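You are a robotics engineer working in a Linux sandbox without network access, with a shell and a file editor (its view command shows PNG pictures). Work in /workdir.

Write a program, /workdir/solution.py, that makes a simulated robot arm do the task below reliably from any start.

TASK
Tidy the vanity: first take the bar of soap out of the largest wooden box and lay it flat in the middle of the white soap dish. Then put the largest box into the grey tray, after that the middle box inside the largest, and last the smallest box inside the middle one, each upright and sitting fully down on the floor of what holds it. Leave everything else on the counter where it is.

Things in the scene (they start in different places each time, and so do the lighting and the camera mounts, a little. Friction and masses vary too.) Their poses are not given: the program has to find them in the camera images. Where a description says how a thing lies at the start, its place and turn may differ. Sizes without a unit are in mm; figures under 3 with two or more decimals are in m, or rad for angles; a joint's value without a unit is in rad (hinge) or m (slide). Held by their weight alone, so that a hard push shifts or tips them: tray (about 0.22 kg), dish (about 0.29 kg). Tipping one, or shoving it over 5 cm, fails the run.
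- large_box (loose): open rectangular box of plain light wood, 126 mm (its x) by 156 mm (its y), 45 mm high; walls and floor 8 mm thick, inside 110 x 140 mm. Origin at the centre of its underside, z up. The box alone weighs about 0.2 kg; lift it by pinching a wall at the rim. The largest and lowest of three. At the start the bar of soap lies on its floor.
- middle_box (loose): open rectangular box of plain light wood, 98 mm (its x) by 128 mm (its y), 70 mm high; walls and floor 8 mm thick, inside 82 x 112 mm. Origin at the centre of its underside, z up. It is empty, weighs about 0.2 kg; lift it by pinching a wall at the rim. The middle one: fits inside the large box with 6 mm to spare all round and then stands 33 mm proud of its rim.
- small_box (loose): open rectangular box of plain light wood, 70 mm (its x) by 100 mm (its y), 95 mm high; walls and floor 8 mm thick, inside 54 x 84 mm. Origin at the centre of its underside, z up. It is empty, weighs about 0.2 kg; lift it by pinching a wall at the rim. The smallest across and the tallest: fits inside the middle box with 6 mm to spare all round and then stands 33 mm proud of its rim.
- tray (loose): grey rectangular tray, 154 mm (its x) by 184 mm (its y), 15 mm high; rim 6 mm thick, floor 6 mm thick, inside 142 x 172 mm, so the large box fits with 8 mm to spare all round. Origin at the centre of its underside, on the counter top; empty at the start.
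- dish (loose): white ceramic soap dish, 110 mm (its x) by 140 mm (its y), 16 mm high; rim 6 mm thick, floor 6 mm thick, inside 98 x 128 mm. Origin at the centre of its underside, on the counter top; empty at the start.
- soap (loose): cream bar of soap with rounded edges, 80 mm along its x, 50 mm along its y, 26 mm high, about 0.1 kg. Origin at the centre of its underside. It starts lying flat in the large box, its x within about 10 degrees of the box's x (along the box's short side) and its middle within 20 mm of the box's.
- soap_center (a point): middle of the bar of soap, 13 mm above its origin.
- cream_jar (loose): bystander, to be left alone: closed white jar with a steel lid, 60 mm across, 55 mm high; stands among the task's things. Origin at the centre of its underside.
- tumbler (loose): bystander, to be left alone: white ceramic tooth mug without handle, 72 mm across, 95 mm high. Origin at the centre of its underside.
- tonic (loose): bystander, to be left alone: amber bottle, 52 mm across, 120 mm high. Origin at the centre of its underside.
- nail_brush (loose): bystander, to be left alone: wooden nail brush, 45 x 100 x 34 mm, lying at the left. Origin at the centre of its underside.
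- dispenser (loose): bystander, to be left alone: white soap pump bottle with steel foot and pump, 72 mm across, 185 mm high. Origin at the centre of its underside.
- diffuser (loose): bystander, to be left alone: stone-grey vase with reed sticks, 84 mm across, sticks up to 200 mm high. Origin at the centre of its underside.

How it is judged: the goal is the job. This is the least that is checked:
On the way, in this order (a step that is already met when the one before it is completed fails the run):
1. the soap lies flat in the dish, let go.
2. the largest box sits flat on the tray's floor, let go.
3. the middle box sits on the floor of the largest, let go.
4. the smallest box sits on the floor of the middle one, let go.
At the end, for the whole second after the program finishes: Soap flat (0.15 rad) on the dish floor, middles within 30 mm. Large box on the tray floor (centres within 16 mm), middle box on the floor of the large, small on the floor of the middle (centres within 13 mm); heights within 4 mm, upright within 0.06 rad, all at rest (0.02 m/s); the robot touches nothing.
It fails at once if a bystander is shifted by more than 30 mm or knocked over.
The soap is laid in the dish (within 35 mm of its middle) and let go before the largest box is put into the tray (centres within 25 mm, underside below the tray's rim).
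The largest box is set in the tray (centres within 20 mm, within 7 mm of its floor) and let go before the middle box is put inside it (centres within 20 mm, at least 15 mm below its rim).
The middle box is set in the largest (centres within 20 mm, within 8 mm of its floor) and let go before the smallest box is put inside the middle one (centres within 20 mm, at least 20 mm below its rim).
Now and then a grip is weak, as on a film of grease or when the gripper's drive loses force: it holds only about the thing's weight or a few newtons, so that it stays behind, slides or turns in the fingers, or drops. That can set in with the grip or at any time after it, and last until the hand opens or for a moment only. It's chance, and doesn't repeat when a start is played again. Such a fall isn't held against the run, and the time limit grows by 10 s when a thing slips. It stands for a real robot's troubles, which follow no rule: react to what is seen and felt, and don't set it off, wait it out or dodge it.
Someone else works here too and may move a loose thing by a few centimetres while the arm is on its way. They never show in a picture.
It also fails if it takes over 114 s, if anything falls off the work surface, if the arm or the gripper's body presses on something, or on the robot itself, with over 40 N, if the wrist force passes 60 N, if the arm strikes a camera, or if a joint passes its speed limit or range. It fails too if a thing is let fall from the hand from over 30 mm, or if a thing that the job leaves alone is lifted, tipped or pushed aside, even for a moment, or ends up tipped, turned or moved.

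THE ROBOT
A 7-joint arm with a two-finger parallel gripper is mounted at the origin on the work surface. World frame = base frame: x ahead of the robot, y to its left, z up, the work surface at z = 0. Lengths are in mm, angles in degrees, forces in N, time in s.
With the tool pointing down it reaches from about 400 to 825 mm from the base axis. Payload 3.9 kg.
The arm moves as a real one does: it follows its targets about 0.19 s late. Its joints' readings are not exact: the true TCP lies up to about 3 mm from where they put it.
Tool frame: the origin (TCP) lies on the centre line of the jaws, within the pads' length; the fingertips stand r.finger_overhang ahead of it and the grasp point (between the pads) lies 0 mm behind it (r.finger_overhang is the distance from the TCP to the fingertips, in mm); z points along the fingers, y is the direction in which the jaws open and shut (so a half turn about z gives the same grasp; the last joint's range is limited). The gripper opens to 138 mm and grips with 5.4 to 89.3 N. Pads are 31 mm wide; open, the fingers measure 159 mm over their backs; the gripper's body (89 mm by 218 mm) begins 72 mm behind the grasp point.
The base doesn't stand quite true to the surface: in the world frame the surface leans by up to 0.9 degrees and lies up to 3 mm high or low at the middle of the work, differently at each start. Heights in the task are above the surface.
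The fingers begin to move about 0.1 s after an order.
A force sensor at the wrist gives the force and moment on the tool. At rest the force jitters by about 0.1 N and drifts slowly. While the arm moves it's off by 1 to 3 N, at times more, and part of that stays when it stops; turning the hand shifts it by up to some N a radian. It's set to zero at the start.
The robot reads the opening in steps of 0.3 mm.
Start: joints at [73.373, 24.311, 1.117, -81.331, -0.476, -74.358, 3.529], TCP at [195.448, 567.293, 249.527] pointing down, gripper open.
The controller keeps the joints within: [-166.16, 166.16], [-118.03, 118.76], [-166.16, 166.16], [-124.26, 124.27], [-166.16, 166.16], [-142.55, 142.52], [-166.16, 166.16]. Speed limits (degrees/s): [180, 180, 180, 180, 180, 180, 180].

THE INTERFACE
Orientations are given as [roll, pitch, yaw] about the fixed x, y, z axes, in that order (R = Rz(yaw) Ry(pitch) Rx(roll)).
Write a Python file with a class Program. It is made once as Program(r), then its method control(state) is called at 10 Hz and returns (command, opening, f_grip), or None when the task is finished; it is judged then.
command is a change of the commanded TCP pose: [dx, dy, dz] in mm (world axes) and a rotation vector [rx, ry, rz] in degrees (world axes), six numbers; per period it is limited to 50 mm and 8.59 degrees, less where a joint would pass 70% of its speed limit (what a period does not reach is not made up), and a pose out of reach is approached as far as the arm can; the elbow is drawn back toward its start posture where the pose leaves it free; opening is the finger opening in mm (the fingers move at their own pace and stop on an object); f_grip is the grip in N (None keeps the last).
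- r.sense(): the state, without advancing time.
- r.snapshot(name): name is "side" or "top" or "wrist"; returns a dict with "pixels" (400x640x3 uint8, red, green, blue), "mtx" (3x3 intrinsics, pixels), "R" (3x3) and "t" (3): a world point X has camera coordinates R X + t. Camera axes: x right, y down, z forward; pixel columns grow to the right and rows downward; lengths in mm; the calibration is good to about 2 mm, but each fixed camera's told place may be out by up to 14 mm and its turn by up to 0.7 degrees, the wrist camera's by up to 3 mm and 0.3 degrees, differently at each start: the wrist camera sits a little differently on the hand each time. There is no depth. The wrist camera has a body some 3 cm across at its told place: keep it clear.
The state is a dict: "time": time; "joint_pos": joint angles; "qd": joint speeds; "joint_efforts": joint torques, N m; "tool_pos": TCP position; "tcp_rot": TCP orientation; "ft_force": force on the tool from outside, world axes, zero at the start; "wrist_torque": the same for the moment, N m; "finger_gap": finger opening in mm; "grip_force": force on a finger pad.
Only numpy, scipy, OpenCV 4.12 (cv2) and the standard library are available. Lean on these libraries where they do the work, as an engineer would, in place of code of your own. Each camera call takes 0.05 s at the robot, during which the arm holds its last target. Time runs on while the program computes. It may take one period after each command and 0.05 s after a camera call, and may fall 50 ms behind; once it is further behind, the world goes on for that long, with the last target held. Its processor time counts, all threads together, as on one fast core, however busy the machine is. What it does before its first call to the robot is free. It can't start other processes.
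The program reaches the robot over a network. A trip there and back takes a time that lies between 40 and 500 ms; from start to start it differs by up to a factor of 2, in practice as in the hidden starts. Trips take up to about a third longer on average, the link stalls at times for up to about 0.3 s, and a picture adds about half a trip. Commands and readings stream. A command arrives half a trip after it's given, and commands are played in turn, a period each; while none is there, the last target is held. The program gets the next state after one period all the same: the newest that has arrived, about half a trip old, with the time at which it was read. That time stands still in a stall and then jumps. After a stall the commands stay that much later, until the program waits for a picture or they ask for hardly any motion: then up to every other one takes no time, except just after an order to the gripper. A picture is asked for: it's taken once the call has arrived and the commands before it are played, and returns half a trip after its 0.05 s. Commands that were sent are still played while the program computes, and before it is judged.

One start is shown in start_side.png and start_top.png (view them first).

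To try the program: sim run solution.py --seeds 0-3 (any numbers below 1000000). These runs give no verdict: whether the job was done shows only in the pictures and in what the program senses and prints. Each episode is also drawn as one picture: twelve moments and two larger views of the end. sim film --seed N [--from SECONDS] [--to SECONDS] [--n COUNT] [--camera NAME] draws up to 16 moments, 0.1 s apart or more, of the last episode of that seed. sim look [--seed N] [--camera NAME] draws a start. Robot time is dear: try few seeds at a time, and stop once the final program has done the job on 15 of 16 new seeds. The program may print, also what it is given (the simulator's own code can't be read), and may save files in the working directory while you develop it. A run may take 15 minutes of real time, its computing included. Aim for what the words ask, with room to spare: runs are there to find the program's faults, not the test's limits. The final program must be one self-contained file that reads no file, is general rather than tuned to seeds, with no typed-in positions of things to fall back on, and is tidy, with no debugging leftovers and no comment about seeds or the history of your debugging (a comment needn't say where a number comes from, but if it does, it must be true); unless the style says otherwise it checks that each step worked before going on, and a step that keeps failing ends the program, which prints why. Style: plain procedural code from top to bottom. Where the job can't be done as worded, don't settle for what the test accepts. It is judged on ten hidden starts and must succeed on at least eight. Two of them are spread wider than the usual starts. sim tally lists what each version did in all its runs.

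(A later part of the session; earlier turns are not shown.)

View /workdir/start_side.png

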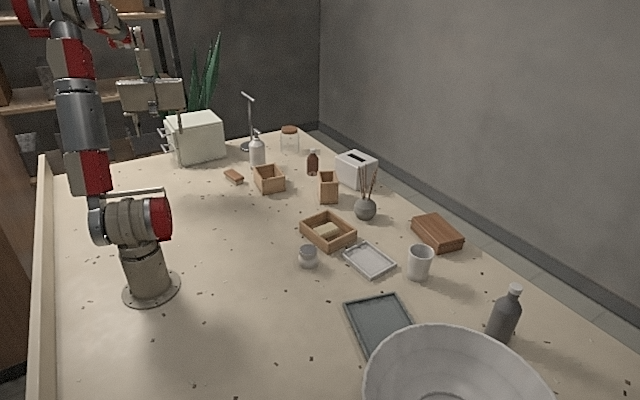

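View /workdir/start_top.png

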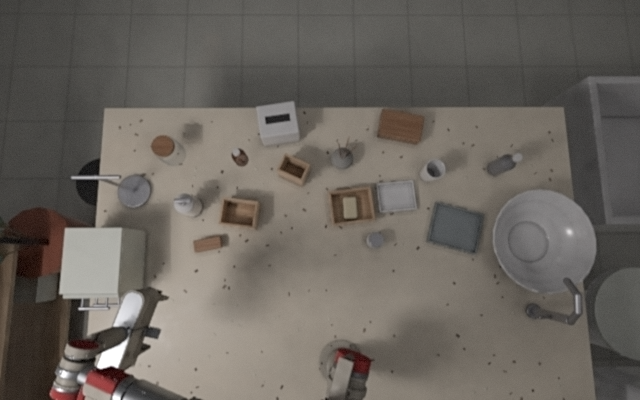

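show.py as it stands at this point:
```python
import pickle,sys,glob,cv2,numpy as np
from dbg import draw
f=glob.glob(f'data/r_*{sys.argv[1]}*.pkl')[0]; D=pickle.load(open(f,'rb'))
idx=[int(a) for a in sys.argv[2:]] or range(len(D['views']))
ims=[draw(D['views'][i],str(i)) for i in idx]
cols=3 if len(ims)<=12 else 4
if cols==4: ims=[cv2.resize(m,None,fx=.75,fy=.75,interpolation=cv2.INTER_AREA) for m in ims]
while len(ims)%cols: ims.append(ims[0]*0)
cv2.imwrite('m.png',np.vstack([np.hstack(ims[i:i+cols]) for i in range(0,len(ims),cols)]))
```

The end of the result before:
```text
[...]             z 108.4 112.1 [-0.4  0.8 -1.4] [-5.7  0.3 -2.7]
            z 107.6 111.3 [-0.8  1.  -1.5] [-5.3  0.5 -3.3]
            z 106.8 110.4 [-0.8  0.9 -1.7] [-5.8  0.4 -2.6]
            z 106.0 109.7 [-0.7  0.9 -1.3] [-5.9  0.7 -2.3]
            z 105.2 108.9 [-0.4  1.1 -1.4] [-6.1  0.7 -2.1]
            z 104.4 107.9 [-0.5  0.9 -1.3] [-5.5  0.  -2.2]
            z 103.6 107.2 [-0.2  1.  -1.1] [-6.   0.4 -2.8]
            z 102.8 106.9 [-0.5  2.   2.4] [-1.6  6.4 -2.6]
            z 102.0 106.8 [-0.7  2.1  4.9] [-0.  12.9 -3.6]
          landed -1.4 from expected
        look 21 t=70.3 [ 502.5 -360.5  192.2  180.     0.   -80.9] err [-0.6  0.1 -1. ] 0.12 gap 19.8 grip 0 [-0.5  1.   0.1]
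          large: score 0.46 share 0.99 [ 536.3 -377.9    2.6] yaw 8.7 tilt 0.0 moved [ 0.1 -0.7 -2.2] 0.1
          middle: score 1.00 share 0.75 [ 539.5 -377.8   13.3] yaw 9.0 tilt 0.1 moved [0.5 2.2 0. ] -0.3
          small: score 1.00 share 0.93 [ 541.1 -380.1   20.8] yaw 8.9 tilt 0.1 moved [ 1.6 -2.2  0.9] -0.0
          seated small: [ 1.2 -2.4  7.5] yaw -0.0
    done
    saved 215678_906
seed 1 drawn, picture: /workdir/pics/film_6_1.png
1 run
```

```bash
cd /workdir; python3 show.py 215678
```

View /workdir/m.png

View /workdir/pics/film_6_1.png

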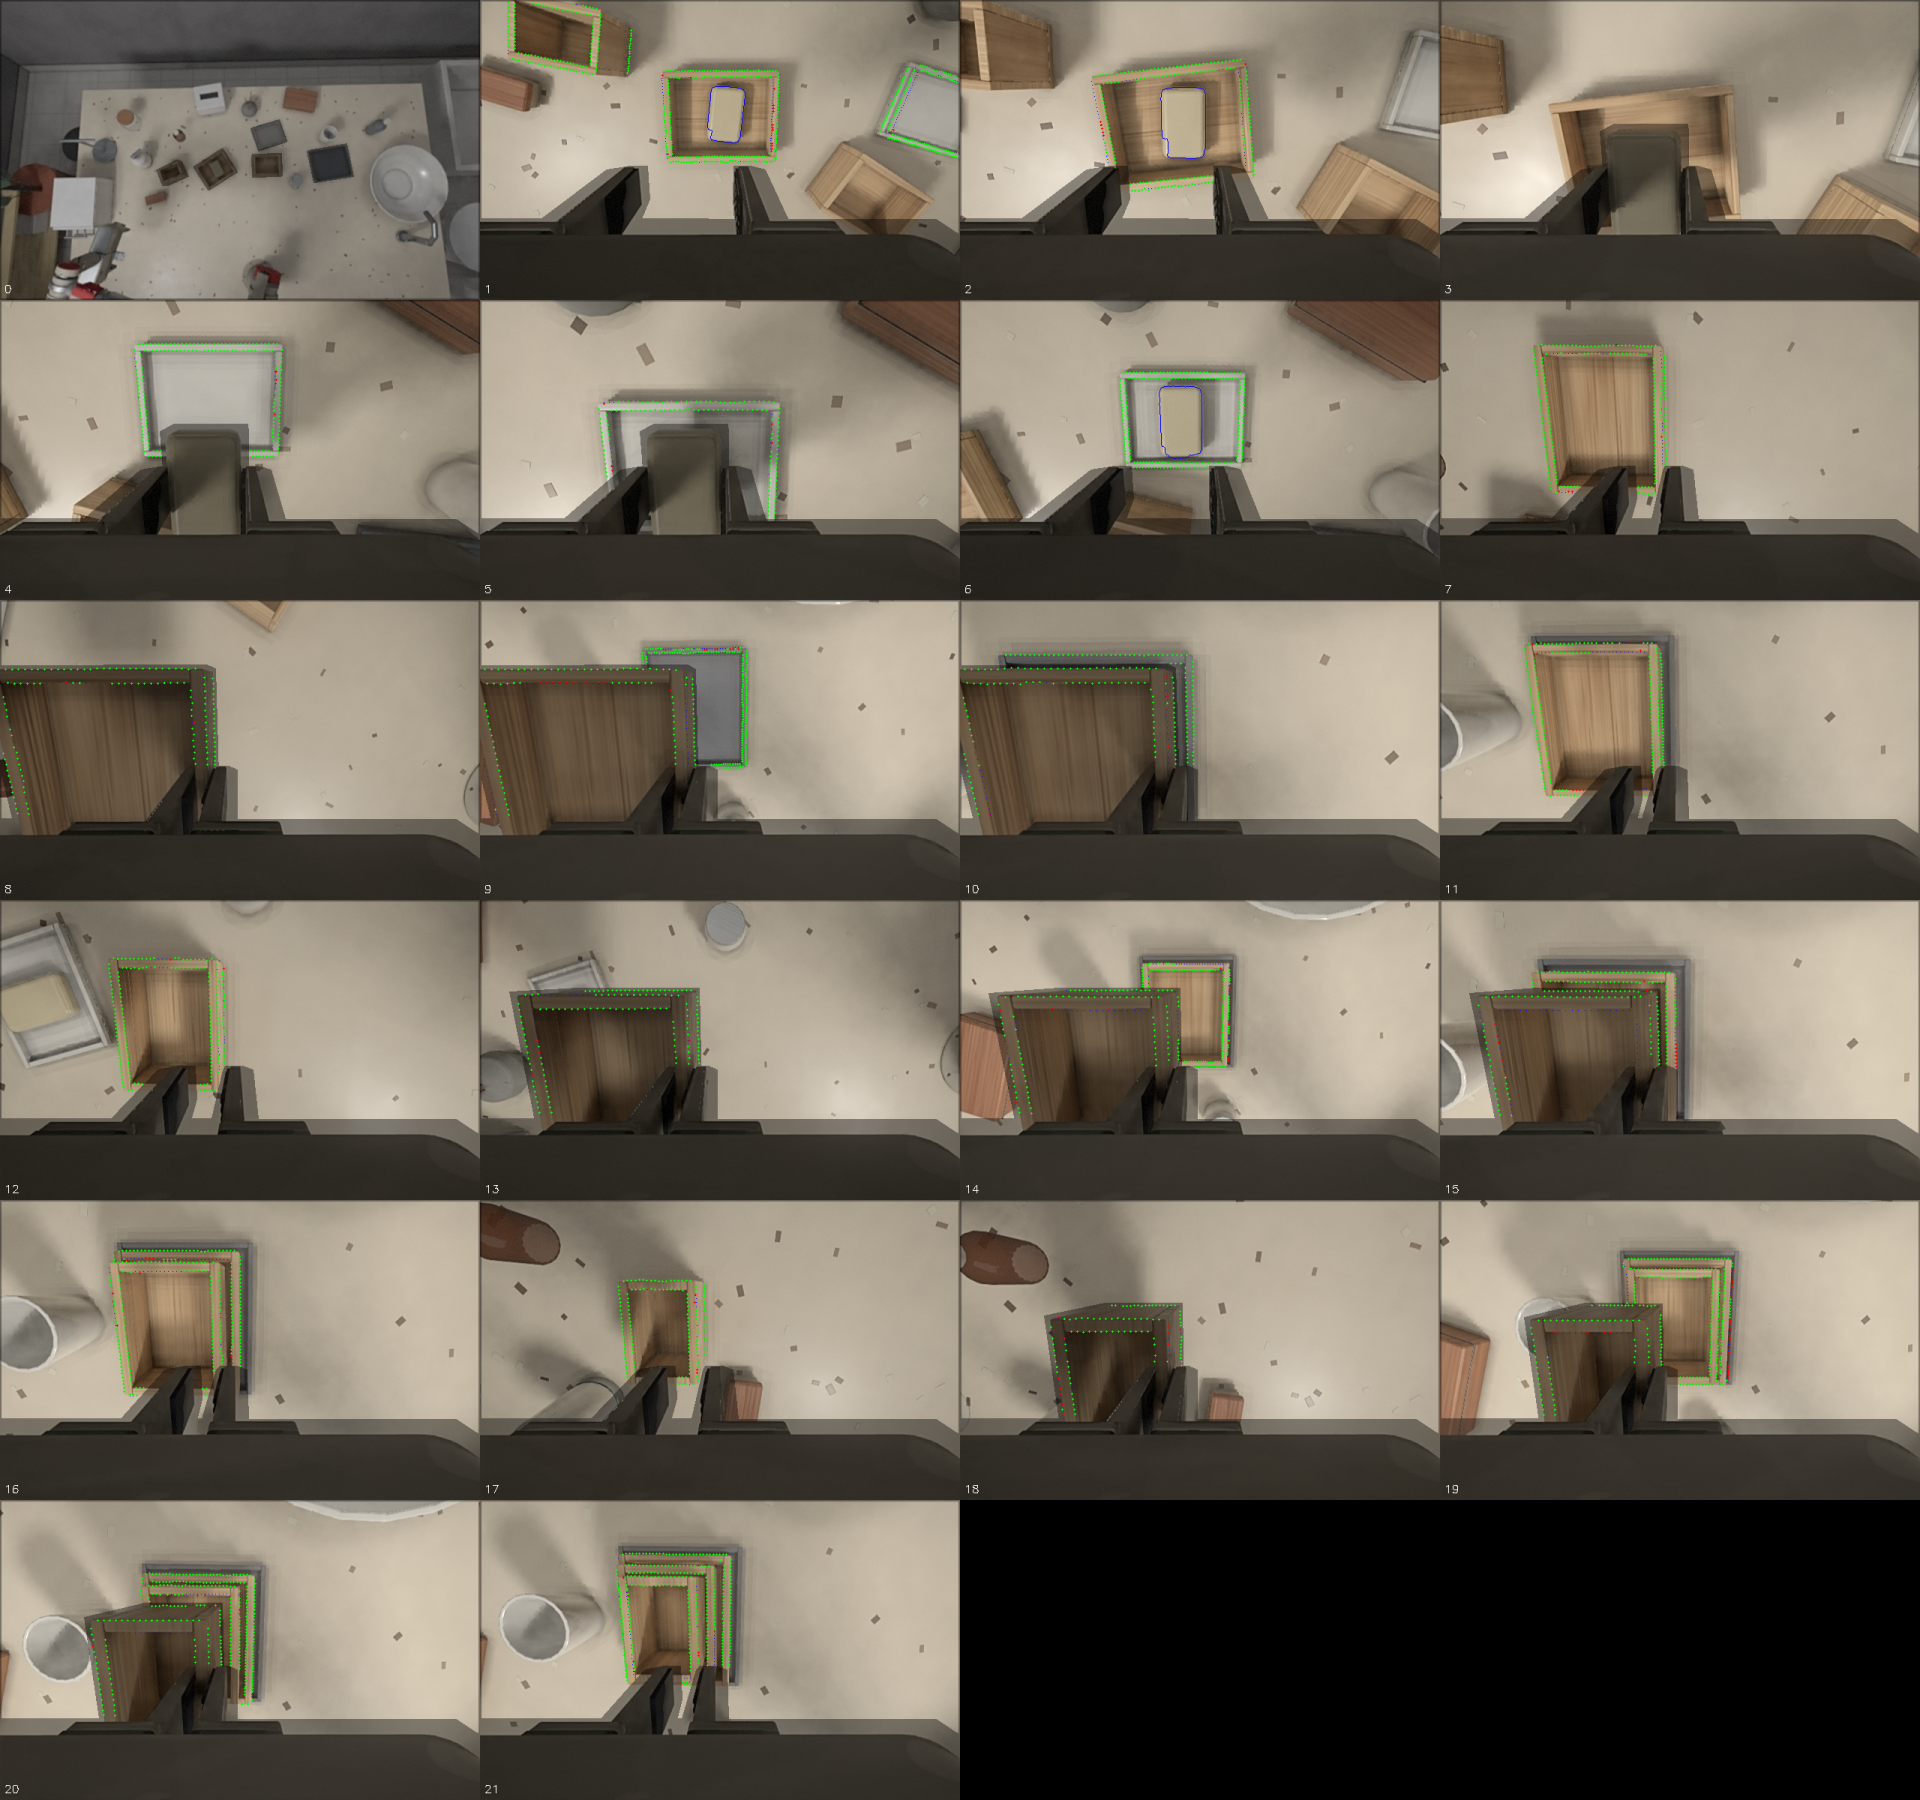

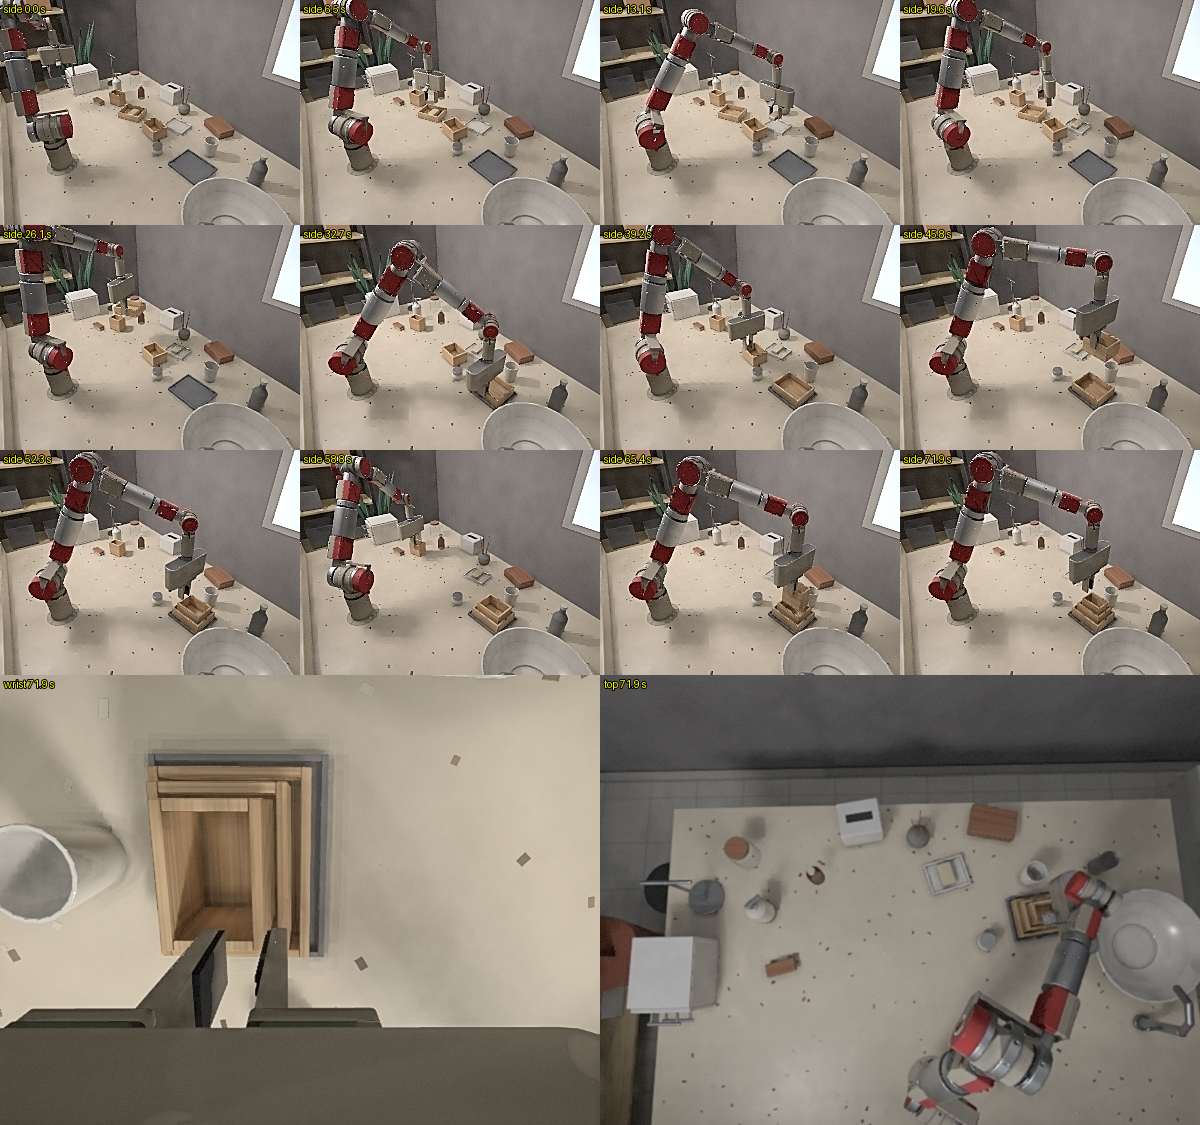

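```bash
cd /workdir; python3 show.py 215678 10 13 14 15 16 20; cat > lg.py <<'E'
import pickle,sys,glob,numpy as np
np.set_printoptions(precision=1,suppress=True,linewidth=200)
D=pickle.load(open(glob.glob(f'data/r_*{sys.argv[1]}*.pkl')[0],'rb'))
for p,o,g,s in D['log']:
    if float(sys.argv[2])<s['time']<float(sys.argv[3]): print(f"{s['time']:.2f}",p,s['tool_pos'],s['tcp_rot'],o,g,f"{s['finger_gap']:.1f} {s['grip_force']:.1f}",s['ft_force'],s['wrist_torque']*100)
E
python3 lg.py 215678 38 42; python3 lg.py 215678 47 51.5
```

View /workdir/m.png

```text
38.09 [481.  -38.1 137.5] [478.3 -26.2 151.3] [-179.9   -0.   -90. ] 28 25 27.8 0.0 [-0.6  1.4 -0. ] [-5.5 -4.4 -2.3]
38.18 [482.4 -44.3 131.2] [478.3 -26.2 151.3] [-179.9   -0.   -90. ] 28 25 27.8 0.0 [-0.3  1.4 -0.1] [-5.3 -3.1 -2.8]
38.28 [483.4 -48.8 126.6] [478.5 -26.5 150.7] [-179.9   -0.1  -90. ] 28 25 27.8 0.0 [ 0.5  1.2 -0. ] [-3.3 -5.1 -2.7]
38.38 [483.7 -50.4 125. ] [478.8 -27.3 149.5] [-179.9   -0.1  -90. ] 28 25 27.8 0.0 [-0.2  0.9  0.6] [-4.7 -2.7 -2.6]
38.47 [483.7 -50.4 120.4] [479.8 -28.2 147.4] [-179.9   -0.   -89.9] 28 25 27.8 0.0 [-0.4  2.3  0.8] [ 0.6 -5.8 -2.8]
38.58 [483.7 -50.4 111.3] [480.3 -33.3 141.6] [-180.    -0.   -89.9] 28 25 27.8 0.0 [-0.2  1.6 -0.5] [-3.2 -2.6 -3.3]
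38.68 [483.7 -50.4 102.2] [481.5 -39.2 135.8] [180.   -0.  -89.9] 28 25 27.8 0.0 [-0.3  1.9 -0.1] [-6.  -4.2 -2.9]
38.76 [483.7 -50.4  93.1] [482.2 -43.4 131.7] [180.  -0. -90.] 28 25 27.8 0.0 [-0.2  0.8  0.9] [-6.2 -4.4 -3.6]
38.89 [483.7 -50.4  88.5] [483.1 -50.  126.7] [180.   -0.  -90.2] 28 25 27.8 0.0 [-1.   0.9 -0.8] [-6.2 -4.8 -2.5]
38.92 [483.7 -50.4  87.6] [483.2 -51.1 125.9] [-180.    -0.   -90.3] 28 25 27.8 0.0 [-0.7  1.  -0. ] [-6.7 -5.4 -3.1]
38.92 [483.7 -50.4  84.8] [483.2 -51.1 125.9] [-180.    -0.   -90.3] 28 25 27.8 0.0 [-0.7  1.  -0. ] [-6.7 -5.4 -3.1]
39.19 [483.7 -50.4  80.1] [483.6 -52.6 107.9] [-180.     0.   -90.3] 28 25 27.8 0.0 [0.2 1.7 0.3] [-5.2 -4.2 -2.6]
39.28 [483.7 -50.4  73.5] [483.4 -51.9 100.1] [180.    0.  -90.2] 28 25 27.8 0.0 [-1.2  1.1 -0.6] [-5.6 -4.7 -2.7]
39.38 [483.7 -50.4  66.9] [483.4 -51.2  95.7] [180.    0.  -90.1] 28 25 27.8 0.0 [-0.6  1.8  0. ] [-4.9 -2.6 -2.5]
39.49 [483.7 -50.4  62.3] [483.8 -50.6  91.5] [180.   0. -90.] 28 25 27.8 0.0 [-0.8  1.6 -0.2] [-4.6 -3.8 -3. ]
39.52 [483.7 -50.4  59.4] [483.7 -50.5  90.7] [180.   0. -90.] 28 25 27.8 0.0 [-0.7  1.  -0. ] [-5.2 -2.8 -2.4]
39.67 [483.7 -50.4  58.5] [483.9 -50.3  86.9] [-180.   -0.  -90.] 28 25 27.8 0.0 [-0.6  1.3  0.5] [-4.7 -3.2 -3.5]
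39.79 [483.7 -50.4  58.5] [484.  -50.3  82.7] [-180.   -0.  -90.] 28 25 27.8 0.0 [-0.3  1.6  0.5] [-4.9 -3.6 -2.9]
39.84 [483.7 -50.4  58.5] [484.  -50.2  80.1] [-180.   -0.  -90.] 0 60 27.8 0.0 [-1.1  1.4  0.2] [-5.3 -4.6 -4.2]
39.98 [483.7 -50.4  58.5] [483.8 -50.3  71.8] [180.  -0. -90.] 0 60 27.8 0.0 [-0.7  0.4 -0.6] [-5.6 -3.3 -2.5]
40.06 [483.7 -50.4  58.5] [483.7 -50.3  67.6] [180.  -0. -90.] 0 60 27.8 0.0 [-0.7  0.3 -0.3] [-5.5 -3.8 -2.6]
40.16 [483.7 -50.4  58.5] [483.6 -50.3  63.1] [180.  -0. -90.] 0 60 27.8 0.0 [-0.7  1.8  0.1] [-5.6 -3.4 -2.8]
40.29 [483.7 -50.4  58.5] [483.7 -50.3  59.9] [180.  -0. -90.] 0 60 27.8 0.0 [-0.6  1.3  0. ] [-4.5 -3.2 -3.6]
40.39 [483.7 -50.4  58.5] [483.8 -50.4  59. ] [-180.   -0.  -90.] 0 60 27.5 0.0 [-0.7  1.3  0.3] [-5.2 -3.9 -3.1]
40.48 [483.7 -50.4  58.5] [483.4 -50.4  58.8] [180.   0. -90.] 0 60 11.2 0.4 [-3.   1.8  1. ] [-2.7 30.6 -3.7]
40.58 [483.7 -50.4  60.8] [483.8 -50.4  58.6] [-180.   -0.  -90.] 0 60 7.7 60.0 [-0.1  1.   0.3] [-7.2 -5.7 -3.8]
40.67 [483.7 -50.4  67.7] [483.8 -50.4  58.6] [-180.   -0.  -90.] 0 60 7.7 60.0 [-0.3  1.2  0.8] [-5.4 -1.4 -4.1]
40.78 [483.7 -50.4  79.2] [483.8 -50.4  58.6] [-180.   -0.  -90.] 0 60 7.7 60.0 [-0.1  1.2  1.8] [-4.5 -3.3 -5.1]
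40.83 [483.7 -50.4  95.3] [483.8 -50.4  58.6] [-180.   -0.  -90.] 0 60 7.7 60.0 [-0.   1.3  1.9] [-4.2 -4.8 -3.3]
41.00 [483.7 -50.4 113.7] [483.8 -50.4  58.7] [-180.   -0.  -90.] 0 60 7.7 60.0 [0.1 1.3 3.3] [-3.1 -4.8 -4. ]
41.09 [483.7 -50.4 132.1] [483.8 -50.4  58.6] [-180.   -0.  -90.] 0 60 7.7 60.0 [0.2 1.4 3.2] [-2.8 -4.9 -3.6]
41.19 [483.7 -50.4 150.5] [483.8 -50.4  58.6] [-179.9   -0.   -90. ] 0 60 7.7 60.0 [0.2 1.4 2.7] [-0.3 -4.7 -3.9]
41.29 [483.7 -50.4 168.9] [480.3 -50.1  59.2] [179.6   0.  -90. ] 0 60 7.7 60.0 [ 1.7  1.5 -3.3] [-2.6 -1.  -3. ]
41.37 [483.7 -50.4 187.3] [474.6 -49.9  64.3] [178.7   0.1 -90. ] 0 60 7.7 60.0 [-2.7  0.8 -4.2] [-7.5 24.4 -2.8]
41.46 [483.7 -50.4 205.7] [479.5 -50.1  77.2] [179.3   0.1 -90. ] 0 60 7.7 60.0 [-0.2  0.2  0.3] [-5.8 -1.  -3.5]
41.58 [483.7 -50.4 224.1] [483.2 -49.6  96.2] [179.9   0.2 -90.1] 0 60 7.7 60.0 [-0.4 -0.6 -1.2] [-4.6  2.1 -2.8]
41.69 [483.7 -50.4 242.5] [481.  -49.3 116.6] [179.5   0.2 -90.1] 0 60 7.7 60.0 [-1.1  2.6 -3. ] [-5.1  2.3 -3. ]
41.78 [483.7 -50.4 258.6] [480.6 -49.3 133. ] [179.5   0.2 -90.1] 0 60 7.7 60.0 [-1.   1.7 -2.8] [-6.6  3.2 -3. ]
41.89 [483.7 -50.4 270.1] [480.9 -49.3 152.9] [179.5   0.2 -90.1] 0 60 7.7 60.0 [-0.6  0.6 -2.1] [-5.4  5.9 -3.2]
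41.99 [483.7 -50.4 277. ] [480.9 -49.2 171.2] [179.5   0.2 -90.1] 0 60 7.7 60.0 [-1.   1.9 -2.7] [-5.6  5.3 -3.8]
47.02 [ 490.  -383.6  123.5] [ 489.1 -385.6  143.9] [179.7   0.5 -81.2] 0 60 7.7 60.0 [-1.   1.3 -2.2] [-10.6   2.2  -3.3]
47.58 [ 491.2 -384.7  123.5] [ 490.3 -383.3  123.7] [179.6   0.9 -81.1] 0 60 7.7 60.0 [-0.5  0.6 -2.2] [-6.7  2.6 -2.7]
47.69 [ 491.2 -384.7  122.7] [ 490.1 -383.5  123.6] [179.5   0.9 -81.1] 0 25 7.7 60.0 [-0.7  0.5 -2.1] [-10.8   5.8  -3. ]
47.77 [ 491.2 -384.7  120.2] [ 490.2 -383.5  123.6] [179.5   0.8 -81.1] 0 25 7.7 60.0 [-0.6  1.  -1.9] [-8.9  4.6 -2.5]
47.89 [ 491.2 -384.7  116. ] [ 490.1 -383.5  123.5] [179.5   0.8 -81.1] 0 25 7.7 60.0 [-0.5  0.8 -1.8] [-10.1   5.3  -3.4]
47.98 [ 491.2 -384.7  110.1] [ 489.8 -384.   123.2] [179.4   0.8 -81.1] 0 25 8.0 25.0 [-0.7  0.4 -0.2] [-12.7  -3.2  -2.5]
48.05 [ 491.2 -384.7  103.4] [ 489.5 -383.6  121.2] [179.    0.7 -81.1] 0 25 8.0 25.0 [ 0.  -0.6 -1.3] [-19.3   7.4  -3.1]
48.13 [ 491.2 -384.7   96.7] [ 489.7 -381.2  119.6] [178.4   0.9 -81.1] 0 25 8.0 25.0 [-0.4  0.7 -2.8] [-5.2  3.  -2.6]
48.25 [ 491.2 -384.7   90. ] [ 491.4 -380.5  119.8] [178.1   0.8 -80.9] 0 25 8.0 25.0 [-0.6  0.9 -1.6] [-6.6 -0.1 -3. ]
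48.32 [ 491.2 -384.7   84.1] [ 492.8 -380.9  118.7] [178.2   0.6 -80.9] 0 25 8.0 25.0 [-0.5  1.  -1.7] [-6.1 -0.4 -2.6]
48.49 [ 491.2 -384.7   79.9] [ 495.3 -383.9  113.9] [178.3   0.3 -81. ] 0 25 8.0 25.0 [-1.1  1.2 -1.7] [-4.7  1.3 -2.3]
48.59 [ 491.2 -384.7   77.4] [ 495.8 -386.1  109.1] [178.4   0.1 -81.1] 0 25 8.0 25.0 [ 0.8  0.2 -0.9] [-12.6  -6.4  -3.7]
48.68 [ 491.2 -384.7   76.6] [ 493.3 -386.2  102.1] [178.2   0.3 -81.2] 0 25 8.0 25.0 [-0.4  0.6 -3.4] [-4.2  2.7 -2.4]
48.77 [ 491.2 -384.7   75.8] [ 491.4 -387.1   96.2] [178.2   0.3 -81.4] 0 25 8.0 25.0 [ 0.8  1.5 -2.1] [-7.   0.3 -2.4]
48.88 [ 491.2 -384.7   75. ] [ 488.9 -388.8   88.6] [178.1   0.4 -81.7] 0 25 8.0 25.0 [-0.5  0.6 -1.8] [-4.9 -0.6 -2.4]
48.98 [ 491.2 -384.7   74.2] [ 489.3 -387.7   83.4] [178.    0.4 -81.5] 0 25 8.0 25.0 [-0.5  1.2 -2.7] [-5.1  0.3 -2.6]
49.08 [ 491.2 -384.7   73.4] [ 490.5 -386.2   79.8] [178.1   0.5 -81.4] 0 25 8.0 25.0 [-0.4  0.5 -1.9] [-5.4 -1.2 -2.6]
49.19 [ 491.2 -384.7   72.6] [ 490.7 -385.8   77.7] [178.1   0.5 -81.4] 0 25 8.0 25.0 [-0.3  0.6 -2.3] [-7.   0.3 -3. ]
49.27 [ 491.2 -384.7   71.8] [ 490.6 -385.9   76.9] [178.1   0.5 -81.4] 0 25 8.0 25.0 [-0.4  1.1 -1.9] [-7.5  0.  -2.9]
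49.34 [ 491.2 -384.7   71. ] [ 490.5 -385.9   76.1] [178.1   0.5 -81.4] 0 25 8.0 25.0 [-0.8  0.7 -2.3] [-8.9  3.3 -3.3]
49.42 [ 491.2 -384.7   70.2] [ 490.9 -385.3   75.4] [178.1   0.5 -81.3] 0 25 8.0 25.0 [-0.4  0.9 -2.1] [-7.  -2.4 -3. ]
49.59 [ 491.2 -384.7   69.4] [ 491.6 -385.5   74.7] [178.2   0.4 -81.3] 0 25 8.0 25.0 [-1.4  1.1  1.4] [-17.5 -13.7  -3.4]
49.69 [ 491.2 -384.7   74.2] [ 491.9 -385.5   74.2] [178.2   0.4 -81.3] 0 25 8.0 25.0 [-1.4  0.7  3.2] [-25.2 -21.2  -5.4]
49.79 [ 491.2 -384.7   74.2] [ 492.1 -385.4   73.5] [178.2   0.3 -81.2] 20 25 8.0 25.1 [-1.8  0.6  4.7] [-32.1 -26.3  -5.5]
49.89 [ 491.2 -384.7   74.2] [ 492.2 -385.3   72.8] [178.2   0.3 -81.2] 20 25 8.0 25.2 [-1.9  0.6  7.5] [-22.9 -19.2  -4.7]
49.98 [ 491.2 -384.7   74.2] [ 492.2 -385.3   72.7] [178.2   0.3 -81.2] 20 25 8.0 25.2 [-2.2  1.  10.8] [-13.8 -17.9  -5.9]
50.07 [ 491.2 -384.7   74.2] [ 492.2 -385.3   72.8] [178.2   0.3 -81.2] 20 25 8.0 25.3 [-2.1  1.2 11.6] [-13.5 -18.8  -7.1]
50.17 [ 491.2 -384.7   74.2] [ 492.2 -385.3   72.7] [178.1   0.3 -81.2] 20 25 8.0 25.3 [-1.9  0.9 11.5] [-16.5 -21.8  -7.1]
50.26 [ 491.2 -384.7   77.2] [ 491.5 -383.5   70.5] [178.    0.6 -81.1] 20 25 16.3 0.0 [-0.2  1.7 -3. ] [-1.7 -9.8 -3.4]
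50.39 [ 491.2 -384.7   86.2] [ 491.5 -383.2   70.7] [178.    0.7 -81.1] 20 25 19.8 0.0 [ 0.5  0.8 -0.9] [ -9.7 -16.2  -2.1]
50.48 [ 491.1 -383.7  100.7] [ 491.  -383.9   71.8] [178.    0.6 -81.2] 20 25 19.8 0.0 [-0.6  0.6  2.5] [-6.  -6.7 -3. ]
50.58 [ 490.4 -379.6  120. ] [ 489.7 -383.6   71.4] [177.8   0.8 -81.3] 20 25 19.8 0.0 [-1.   1.2  1.4] [-3.7 -3.4 -3.1]
50.69 [ 489.5 -373.4  138.5] [ 490.3 -383.9   71.1] [177.9   0.7 -81.3] 20 25 20.2 0.0 [ 0.1  0.5 -1. ] [ -9.5 -14.1  -2.2]
50.76 [ 488.5 -367.2  151. ] [ 490.2 -383.6   71.8] [177.9   0.7 -81.2] 20 25 20.2 0.0 [ 0.1 -0.  -0.3] [-11.3 -15.9  -2.3]
50.87 [ 487.7 -362.1  157.9] [ 487.8 -382.3   75.8] [177.7   0.9 -81.3] 20 25 20.2 0.0 [ 0.1  1.3 -0.7] [-6.2 -7.6 -3.2]
50.99 [ 487.4 -360.   160. ] [ 488.7 -382.4   90.2] [177.9   0.8 -81.3] 20 25 20.2 0.0 [-1.   0.9  0.5] [ -8.8 -12.1  -3. ]
51.08 [ 487.4 -360.   160. ] [ 488.9 -381.9  105.9] [178.1   0.5 -81.3] 20 25 20.2 0.0 [ 0.4  1.4 -0.5] [ -7.2 -11.1  -2.1]
51.19 [ 487.4 -360.   160. ] [ 488.2 -378.9  126. ] [178.6   0.2 -81.3] 20 25 20.2 0.0 [-0.2  1.6 -0.1] [-8.  -6.3 -2.5]
```

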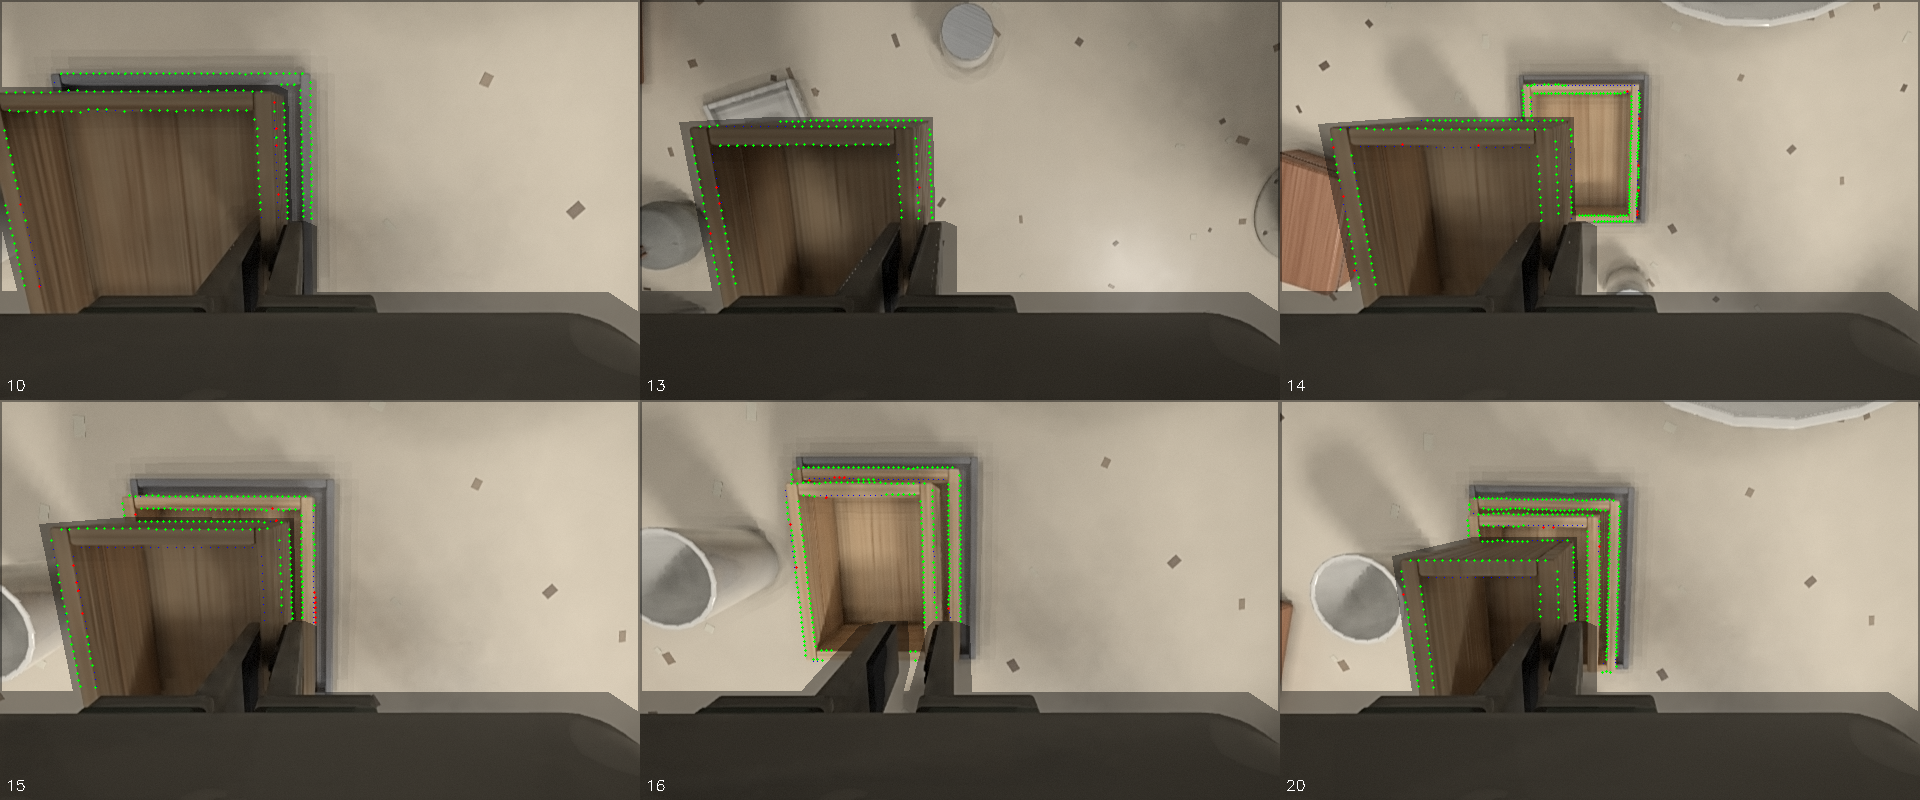

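```bash
cd /workdir; cat > lg2.py <<'E'
import pickle,sys,glob,numpy as np
np.set_printoptions(precision=1,suppress=True,linewidth=200)
D=pickle.load(open(glob.glob(f'data/r_*{sys.argv[1]}*.pkl')[0],'rb'))
for p,o,g,s in D['log']:
    if float(sys.argv[2])<s['time']<float(sys.argv[3]): print(f"{s['time']:.2f} z {p[2]:.1f} {s['tool_pos'][2]:.1f}",s['tool_pos'][:2]-p[:2],s['tcp_rot'],s['qd'],s['ft_force'])
E
python3 lg2.py 215678 7.8 9.8; echo; python3 lg2.py 215678 23.3 24.8; echo; python3 lg2.py 215678 31.3 33.4;echo; python3 lg2.py 215678 58 59.8; echo;  python3 lg2.py 215678 64 68
```

```text
7.88 z 27.3 40.6 [-0.1  0.5] [-179.9   -0.    26.3] [-1.3  4.7  1.7 -2.6  0.1  7.1  0.2] [ 0.2  0.  -0.2]
7.96 z 27.3 35.9 [-0.2  0.3] [-179.9    0.    26.3] [-1.2  4.   1.6 -2.1 -0.7  6.2  0.4] [0.8 0.1 0.4]
8.06 z 27.3 31.6 [-0.2  0.1] [-180.     0.    26.3] [-0.9  2.9  1.4 -1.5 -0.7  4.2  0.4] [-0.4  0.7  0. ]
8.14 z 27.3 29.4 [-0.1  0.1] [-180.     0.    26.3] [-0.7  1.5  1.1 -0.9 -0.7  2.8  0.6] [ 0.3 -0.1  0.3]
8.28 z 27.3 27.8 [0.  0.1] [-180.    -0.    26.3] [-0.8  0.3  1.  -0.3 -0.9  0.7  0.7] [-0.1 -0.   0.3]
8.38 z 29.3 27.6 [ 0.2 -0.1] [-180.    -0.    26.3] [-1.2 -0.4  0.9  0.2 -1.2 -0.7  0.6] [ 0.4 -0.7  2.9]
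8.48 z 35.5 27.6 [ 0.2 -0. ] [180.   -0.   26.3] [-0.7 -0.3  0.9  0.  -0.6 -0.2  0.5] [-0.1 -0.3  2.3]
8.53 z 45.7 27.6 [ 0.2 -0.1] [180.   -0.   26.3] [-0.6 -0.1  0.9  0.  -0.7 -0.2  0.5] [-0.4 -0.4  3.5]
8.61 z 60.0 27.6 [ 0.2 -0.1] [180.    0.   26.3] [-0.5  0.1  0.9 -0.  -0.5 -0.1  0.5] [-0.7 -0.3  5. ]
8.76 z 76.3 27.6 [ 0.2 -0. ] [180.    0.   26.3] [-0.3  0.   0.8 -0.1 -0.7 -0.1  0.6] [-1.3 -0.4  7.7]
8.88 z 90.6 27.6 [ 0.2 -0. ] [180.    0.   26.3] [-0.3  0.1  0.5  0.3 -0.7 -0.8  0.8] [-1.4 -0.4  8.1]
8.96 z 100.8 27.6 [ 0.2 -0.1] [180.    0.   26.3] [-0.3 -1.   0.5 -1.7 -0.5  2.4  1. ] [-0.3 -0.1  0.6]
9.07 z 107.0 32.2 [-3.7 -1.5] [-180.     0.5   26.3] [ -0.1  -8.5  -0.    0.3  -1.4 -15.9   1.1] [ 0.1 -0.3 -2.1]
9.18 z 109.0 46.3 [-6.5 -2.7] [-179.9    1.    26.3] [  0.  -12.    0.1   7.7  -1.8 -13.6   1.5] [-1.1 -0.3 -1.4]
9.74 z 109.0 106.8 [-2.1  0.4] [-180.     0.1   26.3] [-0.3 -1.2  0.4  1.1 -0.3 -2.4  0.2] [ 0.4 -0.2 -0.3]

23.32 z 34.0 35.5 [-0. -0.] [180.    0.  -57.7] [-0.7  1.3  0.8 -0.7 -0.   2.4  0. ] [-1.   0.6  0.1]
23.43 z 34.0 34.5 [-0.   0.1] [-180.     0.   -57.7] [-0.5  0.3  0.5 -0.3  0.   0.8 -0. ] [-0.5  0.7  0. ]
23.52 z 34.0 34.2 [-0.1  0.1] [180.    0.  -57.7] [-0.4  0.2  0.9  0.2 -5.3 -8.6  5.7] [ 1.5  1.1 -1.3]
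23.57 z 36.3 34.1 [-0.3  0. ] [180.    0.  -57.7] [-0.5  0.3  0.8 -0.7  0.   3.3 -1.9] [-0.9  0.5 -1.2]
23.73 z 43.2 34.1 [-0.2  0.2] [180.    0.1 -57.7] [-0.4 -0.2  0.5 -0.  -0.2 -0.   0.2] [-0.6  0.4  1.8]
23.82 z 54.6 34.1 [-0.2  0.2] [180.    0.1 -57.7] [-0.3  0.   0.6 -0.1 -0.6  0.1  0.7] [-0.7  0.4  2.3]
23.92 z 70.7 34.1 [-0.2  0.2] [180.    0.  -57.7] [-0.3 -0.1  0.6  0.1 -0.5 -0.2  0.5] [-1.6  0.3  3.5]
24.03 z 89.1 34.1 [0.  0.2] [180.    0.  -57.7] [-0.2  0.   0.4 -0.1 -0.5 -0.1  0.5] [-1.3  0.6  3.9]
24.12 z 107.5 34.1 [0.  0.3] [180.    0.  -57.7] [ 0.   0.   0.2  0.1 -0.7 -0.4  0.8] [-1.4  0.8  3.5]
24.22 z 125.8 34.7 [-0.6 -0.2] [179.9  -0.  -57.7] [-0.4 -3.8  0.1  1.  -1.5 -9.8  1.6] [-0.3  1.2 -3.8]
24.33 z 144.2 43.2 [-6.4 -2.6] [179.1   0.2 -57.7] [  0.1 -10.5   0.    4.6  -2.5 -27.9   2.2] [ 0.  -1.5 -3.7]
24.43 z 162.6 57.1 [-5.5 -1.6] [179.3   0.2 -57.7] [  1.  -14.2  -0.1   9.6  -3.6 -17.8   2.3] [-0.1 -0.2 -2.7]
24.52 z 180.9 71.0 [-3.5  0.2] [179.6   0.2 -57.6] [  1.4 -14.6   0.    8.7  -3.1 -22.3   2.9] [ 1.7  0.9 -3.7]
24.60 z 199.3 85.5 [-4.2  0.6] [179.5   0.2 -57.5] [  0.8 -14.9  -1.    9.6  -3.4 -27.6   2.9] [-1.3  1.  -2.9]
24.72 z 217.7 106.4 [-4.4  0. ] [179.4   0.2 -57.5] [  0.5 -14.4  -0.3  11.2  -3.2 -24.8   2.9] [-0.5  1.  -2.9]

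31.43 z 65.5 66.6 [ 0.2 -0.1] [178.8  -0.4 -81.4] [-0.6  0.   0.8 -0.3 -0.7 -0.   0.5] [-0.7  0.7 -1.9]
31.54 z 63.4 66.4 [ 0.2 -0. ] [178.8  -0.4 -81.4] [-0.1 -0.1  0.1 -0.1 -0.1  0.1  0.2] [-0.6  0.8 -2.2]
31.63 z 59.8 66.4 [ 0.2 -0.1] [178.8  -0.4 -81.4] [-0.1  0.1  0.2 -0.  -0.1  0.   0.2] [-0.7  0.8 -2. ]
31.73 z 54.8 66.3 [ 0.3 -0.2] [178.8  -0.4 -81.4] [-0.1  0.1 -0.3 -0.2  0.6  0.2 -0.3] [-0.9  0.6 -2.1]
31.84 z 49.7 66.1 [ 0.3 -0.3] [178.8  -0.4 -81.4] [-0.7  0.4  1.2 -0.6 -0.3  0.8  0.3] [-0.9  0.7 -2. ]
31.91 z 46.1 65.6 [ 0.6 -0.4] [178.8  -0.4 -81.4] [-1.   0.7  1.5 -0.5 -0.4  1.5  0.7] [-0.5  1.  -1.9]
32.04 z 44.0 62.9 [ 0.4 -0.3] [178.8  -0.3 -81.4] [-1.5  1.7  1.7 -1.2 -0.2  2.6  0.4] [-0.4  0.8 -2.1]
32.08 z 43.3 61.7 [ 0.4 -0.3] [178.8  -0.3 -81.4] [-1.7  1.5  1.8 -1.4 -0.2  2.7  0.2] [-0.8  0.9 -2.9]
32.24 z 42.5 55.9 [ 0.2 -0.3] [178.9  -0.2 -81.5] [-2.2  3.1  2.2 -2.  -0.1  4.3 -0. ] [-1.1  0.4 -1.9]
32.32 z 41.7 52.5 [-0.  -0.4] [178.9  -0.1 -81.5] [-2.2  2.8  2.4 -2.  -0.   4.3 -0. ] [-0.9  1.  -2.5]
32.40 z 40.9 49.2 [-0.2 -0.4] [179.    0.  -81.5] [-1.9  2.4  2.1 -1.6  0.   3.6  0.2] [-0.5  1.2 -3. ]
32.51 z 40.1 46.0 [-0.2 -0.3] [179.    0.1 -81.6] [-1.5  1.4  1.9 -1.1  0.1  2.4  0. ] [-0.6  0.8 -2.3]
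32.64 z 39.3 43.9 [-0.  -0.1] [179.1   0.2 -81.6] [-1.1  0.4  1.5 -0.7  0.1  1.4  0.3] [-0.5  0.8 -2.4]
32.72 z 38.5 43.1 [0.1 0.1] [179.2   0.2 -81.6] [-0.9  0.5  1.1 -0.5 -0.   1.   0.6] [-0.8  0.8 -1.8]
32.83 z 37.7 42.1 [0.2 0.3] [179.2   0.2 -81.7] [-0.8  0.4  1.1 -0.6 -1.1  1.1  0.6] [-0.5  1.  -2.2]
32.94 z 36.9 41.4 [ 0.3 -0. ] [179.2   0.2 -81.6] [-0.7 -0.   1.2 -0.3 -1.1  1.4  0.6] [-0.8  1.4 -0.6]
33.02 z 36.1 41.0 [ 0.6 -0.3] [179.2   0.2 -81.6] [-0.8  0.2  1.1 -0.5 -0.9  1.9  0.2] [-1.4  1.3  0.5]
33.12 z 40.7 40.7 [ 0.9 -0.8] [179.3   0.1 -81.6] [-0.6  0.2  1.1 -0.3 -1.3  0.4  0.1] [-1.6  1.8  3. ]
33.20 z 40.7 40.4 [ 1.  -0.9] [179.3   0.1 -81.5] [-0.5  0.5  1.1 -0.5 -0.4  1.  -0.8] [-1.2  1.7  4.5]
33.33 z 40.7 40.3 [ 1. -1.] [179.2   0.1 -81.5] [-0.4  0.   0.8 -0.2 -0.9  0.1  0.9] [-1.8  2.6 10.5]

58.06 z 84.3 84.9 [-0. -0.] [180.   -0.  -68.9] [ 1.1  0.5 -1.8 -0.   1.   0.8 -0.9] [-1.2  1.   0.6]
58.17 z 84.3 84.5 [-0.3 -0.2] [180.   -0.  -68.9] [ 1.1 -0.1 -1.3 -1.2  0.7  1.5 -0.7] [-3.1 -0.3  0.8]
58.22 z 86.4 84.4 [-0.1 -0. ] [-180.     0.   -68.9] [ 0.7  0.7 -1.1  0.7  1.   0.8 -1.3] [-1.   1.6 -0. ]
58.38 z 92.9 84.4 [-0.2 -0.1] [-180.    -0.   -68.9] [ 1.   0.4 -1.6  0.2  0.8  0.1 -0.8] [-0.7  1.5  2.7]
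58.48 z 103.8 84.4 [-0.2 -0.1] [-180.     0.   -68.9] [ 0.8  0.  -1.4  0.1  0.9  0.3 -0.8] [-0.9  1.5  4.1]
58.60 z 118.9 84.4 [-0.3 -0.1] [-180.     0.   -68.9] [ 0.9  0.1 -1.3  0.2  0.8  0.3 -0.8] [-0.9  1.7  6. ]
58.69 z 136.3 84.4 [-0.3 -0.1] [-179.9    0.   -68.9] [ 0.7  0.2 -1.2 -0.   0.8  0.3 -0.6] [-0.8  1.6  6. ]
58.78 z 153.6 84.4 [-0.3 -0.1] [-179.9    0.   -68.9] [ 0.6  0.1 -1.   0.1  0.9  0.3 -0.8] [-0.7  1.7  5.6]
58.88 z 168.8 84.4 [-1.  -0.7] [179.9  -0.  -68.8] [ 0.3  0.8 -0.6  1.9  2.  -8.8 -0.7] [0.9 1.8 0.1]
58.98 z 179.7 90.1 [-5.6 -4.8] [178.8  -0.4 -68.9] [  0.5  -7.7  -1.    5.2   1.6 -15.5  -0.1] [-3.5 -1.5 -2.8]
59.09 z 186.2 107.0 [-1.8 -1.8] [179.5  -0.2 -68.9] [  0.3 -10.7  -0.5  10.9   0.9 -12.6  -0.9] [-0.9 -0.5 -2.3]
59.15 z 188.3 117.5 [0.  0.1] [179.9  -0.  -68.9] [  0.1 -10.5  -0.1  10.9   1.  -15.   -0.9] [ 0.4  1.6 -1.3]
59.76 z 188.4 185.9 [-0.1  1.3] [179.9  -0.  -68.9] [ 0.1 -0.6 -0.2  1.7  0.2 -2.3 -0.1] [-0.9  0.7 -1.7]

64.07 z 198.7 202.9 [30.3 19.8] [-179.9    0.1  -81. ] [-1.4 -0.   1.5  0.1 -1.1  0.9  0.1] [-0.5  1.1 -1.6]
64.13 z 194.3 202.7 [37.4 23.6] [-179.9    0.1  -81. ] [-2.   0.1  1.8 -0.1 -1.   0.8  0. ] [-0.5  1.4 -1.3]
64.20 z 190.0 202.7 [40.9 24.7] [-179.9    0.   -81. ] [-2.7 -0.   1.9 -0.1 -1.6  1.1 -0.1] [-0.6  1.4 -1.2]
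64.34 z 187.2 201.1 [40.3 21.4] [-179.7   -0.3  -80.8] [-4.  -2.9  1.4 -7.3 -1.4  7.9 -5.2] [-0.5  1.5 -1.8]
64.47 z 185.8 199.9 [29.  19.7] [179.9   0.1 -80.5] [-8.8 -4.7  1.2 -9.8 -0.8 -0.4 -7.9] [ 0.5  3.1 -2.1]
64.58 z 185.8 198.2 [16.8 11.6] [179.7   0.1 -80.7] [-11.3  -3.6   0.   -9.4  -1.4   8.3  -6.7] [-0.7 -0.1 -1.6]
64.67 z 185.8 195.3 [6.3 2.3] [179.6  -0.  -81.2] [-12.5  -1.8   1.3  -8.4  -1.4   6.6  -4.8] [ 0.6  1.5 -1.2]
64.78 z 185.8 191.9 [-1.6 -4. ] [179.4  -0.2 -81.6] [-3.4 -1.   2.5 -5.9  0.9  4.8 -1.8] [-2.2 -0.5 -1. ]
65.27 z 185.8 186.0 [2.  3.5] [179.6  -0.1 -80.6] [-2.1 -0.2  1.1 -0.3 -1.   0.   0.7] [-0.2  0.9 -1.4]
65.39 z 184.9 185.9 [0.6 1.7] [179.6  -0.1 -80.9] [-2.3 -0.1  0.3 -0.2 -0.3 -0.1  0.4] [-0.2  1.2 -2.1]
65.47 z 182.5 185.8 [-0.6  0.2] [179.6  -0.1 -81. ] [-2.2 -0.1  0.2 -0.1 -0.2  0.2  0.2] [-0.8  1.6 -2.1]
65.60 z 178.3 185.9 [-2.6 -2.4] [179.6  -0.1 -81.3] [ 0.2 -0.  -0.3 -0.1 -2.5 -0.3  0. ] [-1.3 -0.4 -1.7]
65.67 z 172.6 185.9 [-1.7 -1.4] [179.6  -0.1 -81.2] [ 0.8  0.   1.3  0.  -0.6  0.3  0.8] [ 0.4  1.7 -1.4]
65.79 z 166.0 185.6 [-0.6 -0.2] [179.6  -0.1 -81. ] [-0.5 -0.   1.7  0.2 -1.5 -0.2 -0.1] [-0.4  0.7 -1.5]
65.88 z 159.4 185.5 [-0.1 -0. ] [179.6  -0.1 -80.9] [-0.9  0.1  1.9 -0.1 -0.8  1.5  0.7] [-1.1  1.  -1.6]
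65.97 z 152.8 184.7 [ 0.4 -0.3] [179.7  -0.2 -80.9] [-1.3  0.2  2.  -2.4 -0.9  2.9  0.5] [-0.4  0.6 -1.3]
66.05 z 146.2 182.9 [ 0.  -0.2] [179.7  -0.2 -80.9] [-1.3 -0.3  1.7 -3.4 -1.   4.4  0.6] [-0.7  0.3 -1.6]
66.19 z 139.6 178.4 [ 0.4 -0.4] [179.9  -0.3 -80.9] [-0.9  2.3  1.6 -4.3 -0.7  7.3  0.6] [-0.7  1.1 -0.7]
66.22 z 133.0 176.8 [ 0.5 -0.4] [179.9  -0.3 -80.9] [-0.9  3.2  1.7 -4.9 -0.7  7.8  0.6] [-1.3  0.8 -1.1]
66.32 z 126.4 169.3 [ 0.2 -0.1] [179.8  -0.2 -80.9] [-0.9  3.8  1.6 -5.  -0.6  7.7  0.5] [-0.4  1.2 -0.5]
66.48 z 120.6 156.7 [ 0.2 -0. ] [179.7  -0.1 -80.9] [-0.9  3.8  1.4 -4.9 -0.7  7.9  0.4] [-0.6  0.2 -1.5]
66.56 z 116.5 151.4 [0.1 0. ] [179.6  -0.1 -80.9] [-0.9  3.3  1.3 -4.6 -0.5  7.6  0.5] [-0.1  0.8 -0.9]
66.67 z 114.0 143.6 [ 0.1 -0. ] [179.6  -0.1 -80.9] [-0.7  3.3  1.2 -4.6 -0.5  7.7  0.4] [-0.3  0.9 -1.3]
66.76 z 113.2 138.0 [ 0.1 -0.1] [179.6  -0.1 -80.9] [-0.8  3.2  1.1 -4.5 -0.4  7.8  0.4] [-0.8  1.9 -1. ]
66.89 z 112.4 129.3 [ 0. -0.] [179.6  -0.1 -80.9] [-0.8  3.2  1.1 -4.2 -0.4  7.3  0.4] [-0.1  0.1 -1.6]
66.97 z 111.6 124.3 [-0.  0.] [179.6  -0.1 -80.9] [-0.7  2.8  1.2 -3.7 -0.6  6.4  0.5] [-1.   0.2 -1.6]
67.05 z 110.8 120.5 [-0.  0.] [179.6  -0.1 -80.9] [-0.8  2.4  1.2 -3.  -0.7  5.2  0.6] [-1.2  0.7 -1.5]
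67.17 z 110.0 116.1 [-0.  0.] [179.6  -0.1 -80.9] [-0.6  1.2  1.1 -1.8 -0.6  3.   0.4] [-0.5  1.5 -1.5]
67.29 z 109.2 114.1 [ 0.  -0.1] [179.6  -0.1 -80.9] [-0.8  0.5  1.1 -1.  -0.6  1.8  0.6] [-0.7  1.  -1.2]
67.40 z 108.4 112.9 [ 0.  -0.1] [179.6  -0.1 -80.9] [-0.7  0.4  1.1 -0.7 -0.6  1.1  0.5] [-0.5  0.8 -1.6]
67.49 z 107.6 112.1 [ 0. -0.] [179.6  -0.1 -80.9] [-0.6  0.4  0.9 -0.7 -0.6  1.   0.5] [-0.4  0.8 -1.4]
67.58 z 106.8 111.3 [ 0. -0.] [179.6  -0.1 -80.9] [-0.6  0.4  0.8 -0.8 -0.6  1.   0.6] [-0.8  1.  -1.5]
67.69 z 106.0 110.4 [ 0. -0.] [179.6  -0.1 -80.9] [-0.5  0.6  0.9 -0.8 -0.6  0.9  0.6] [-0.8  0.9 -1.7]
67.78 z 105.2 109.7 [ 0. -0.] [179.6  -0.1 -80.9] [-0.5  0.2  0.9 -0.7 -0.5  1.1  0.5] [-0.7  0.9 -1.3]
67.88 z 104.4 108.9 [-0.  0.] [179.6  -0.1 -80.9] [-0.5  0.4  0.8 -0.7 -0.6  1.   0.5] [-0.4  1.1 -1.4]
67.99 z 103.6 107.9 [0. 0.] [179.6  -0.1 -80.9] [-0.5  0.3  0.9 -0.8 -0.5  1.1  0.4] [-0.5  0.9 -1.3]
```

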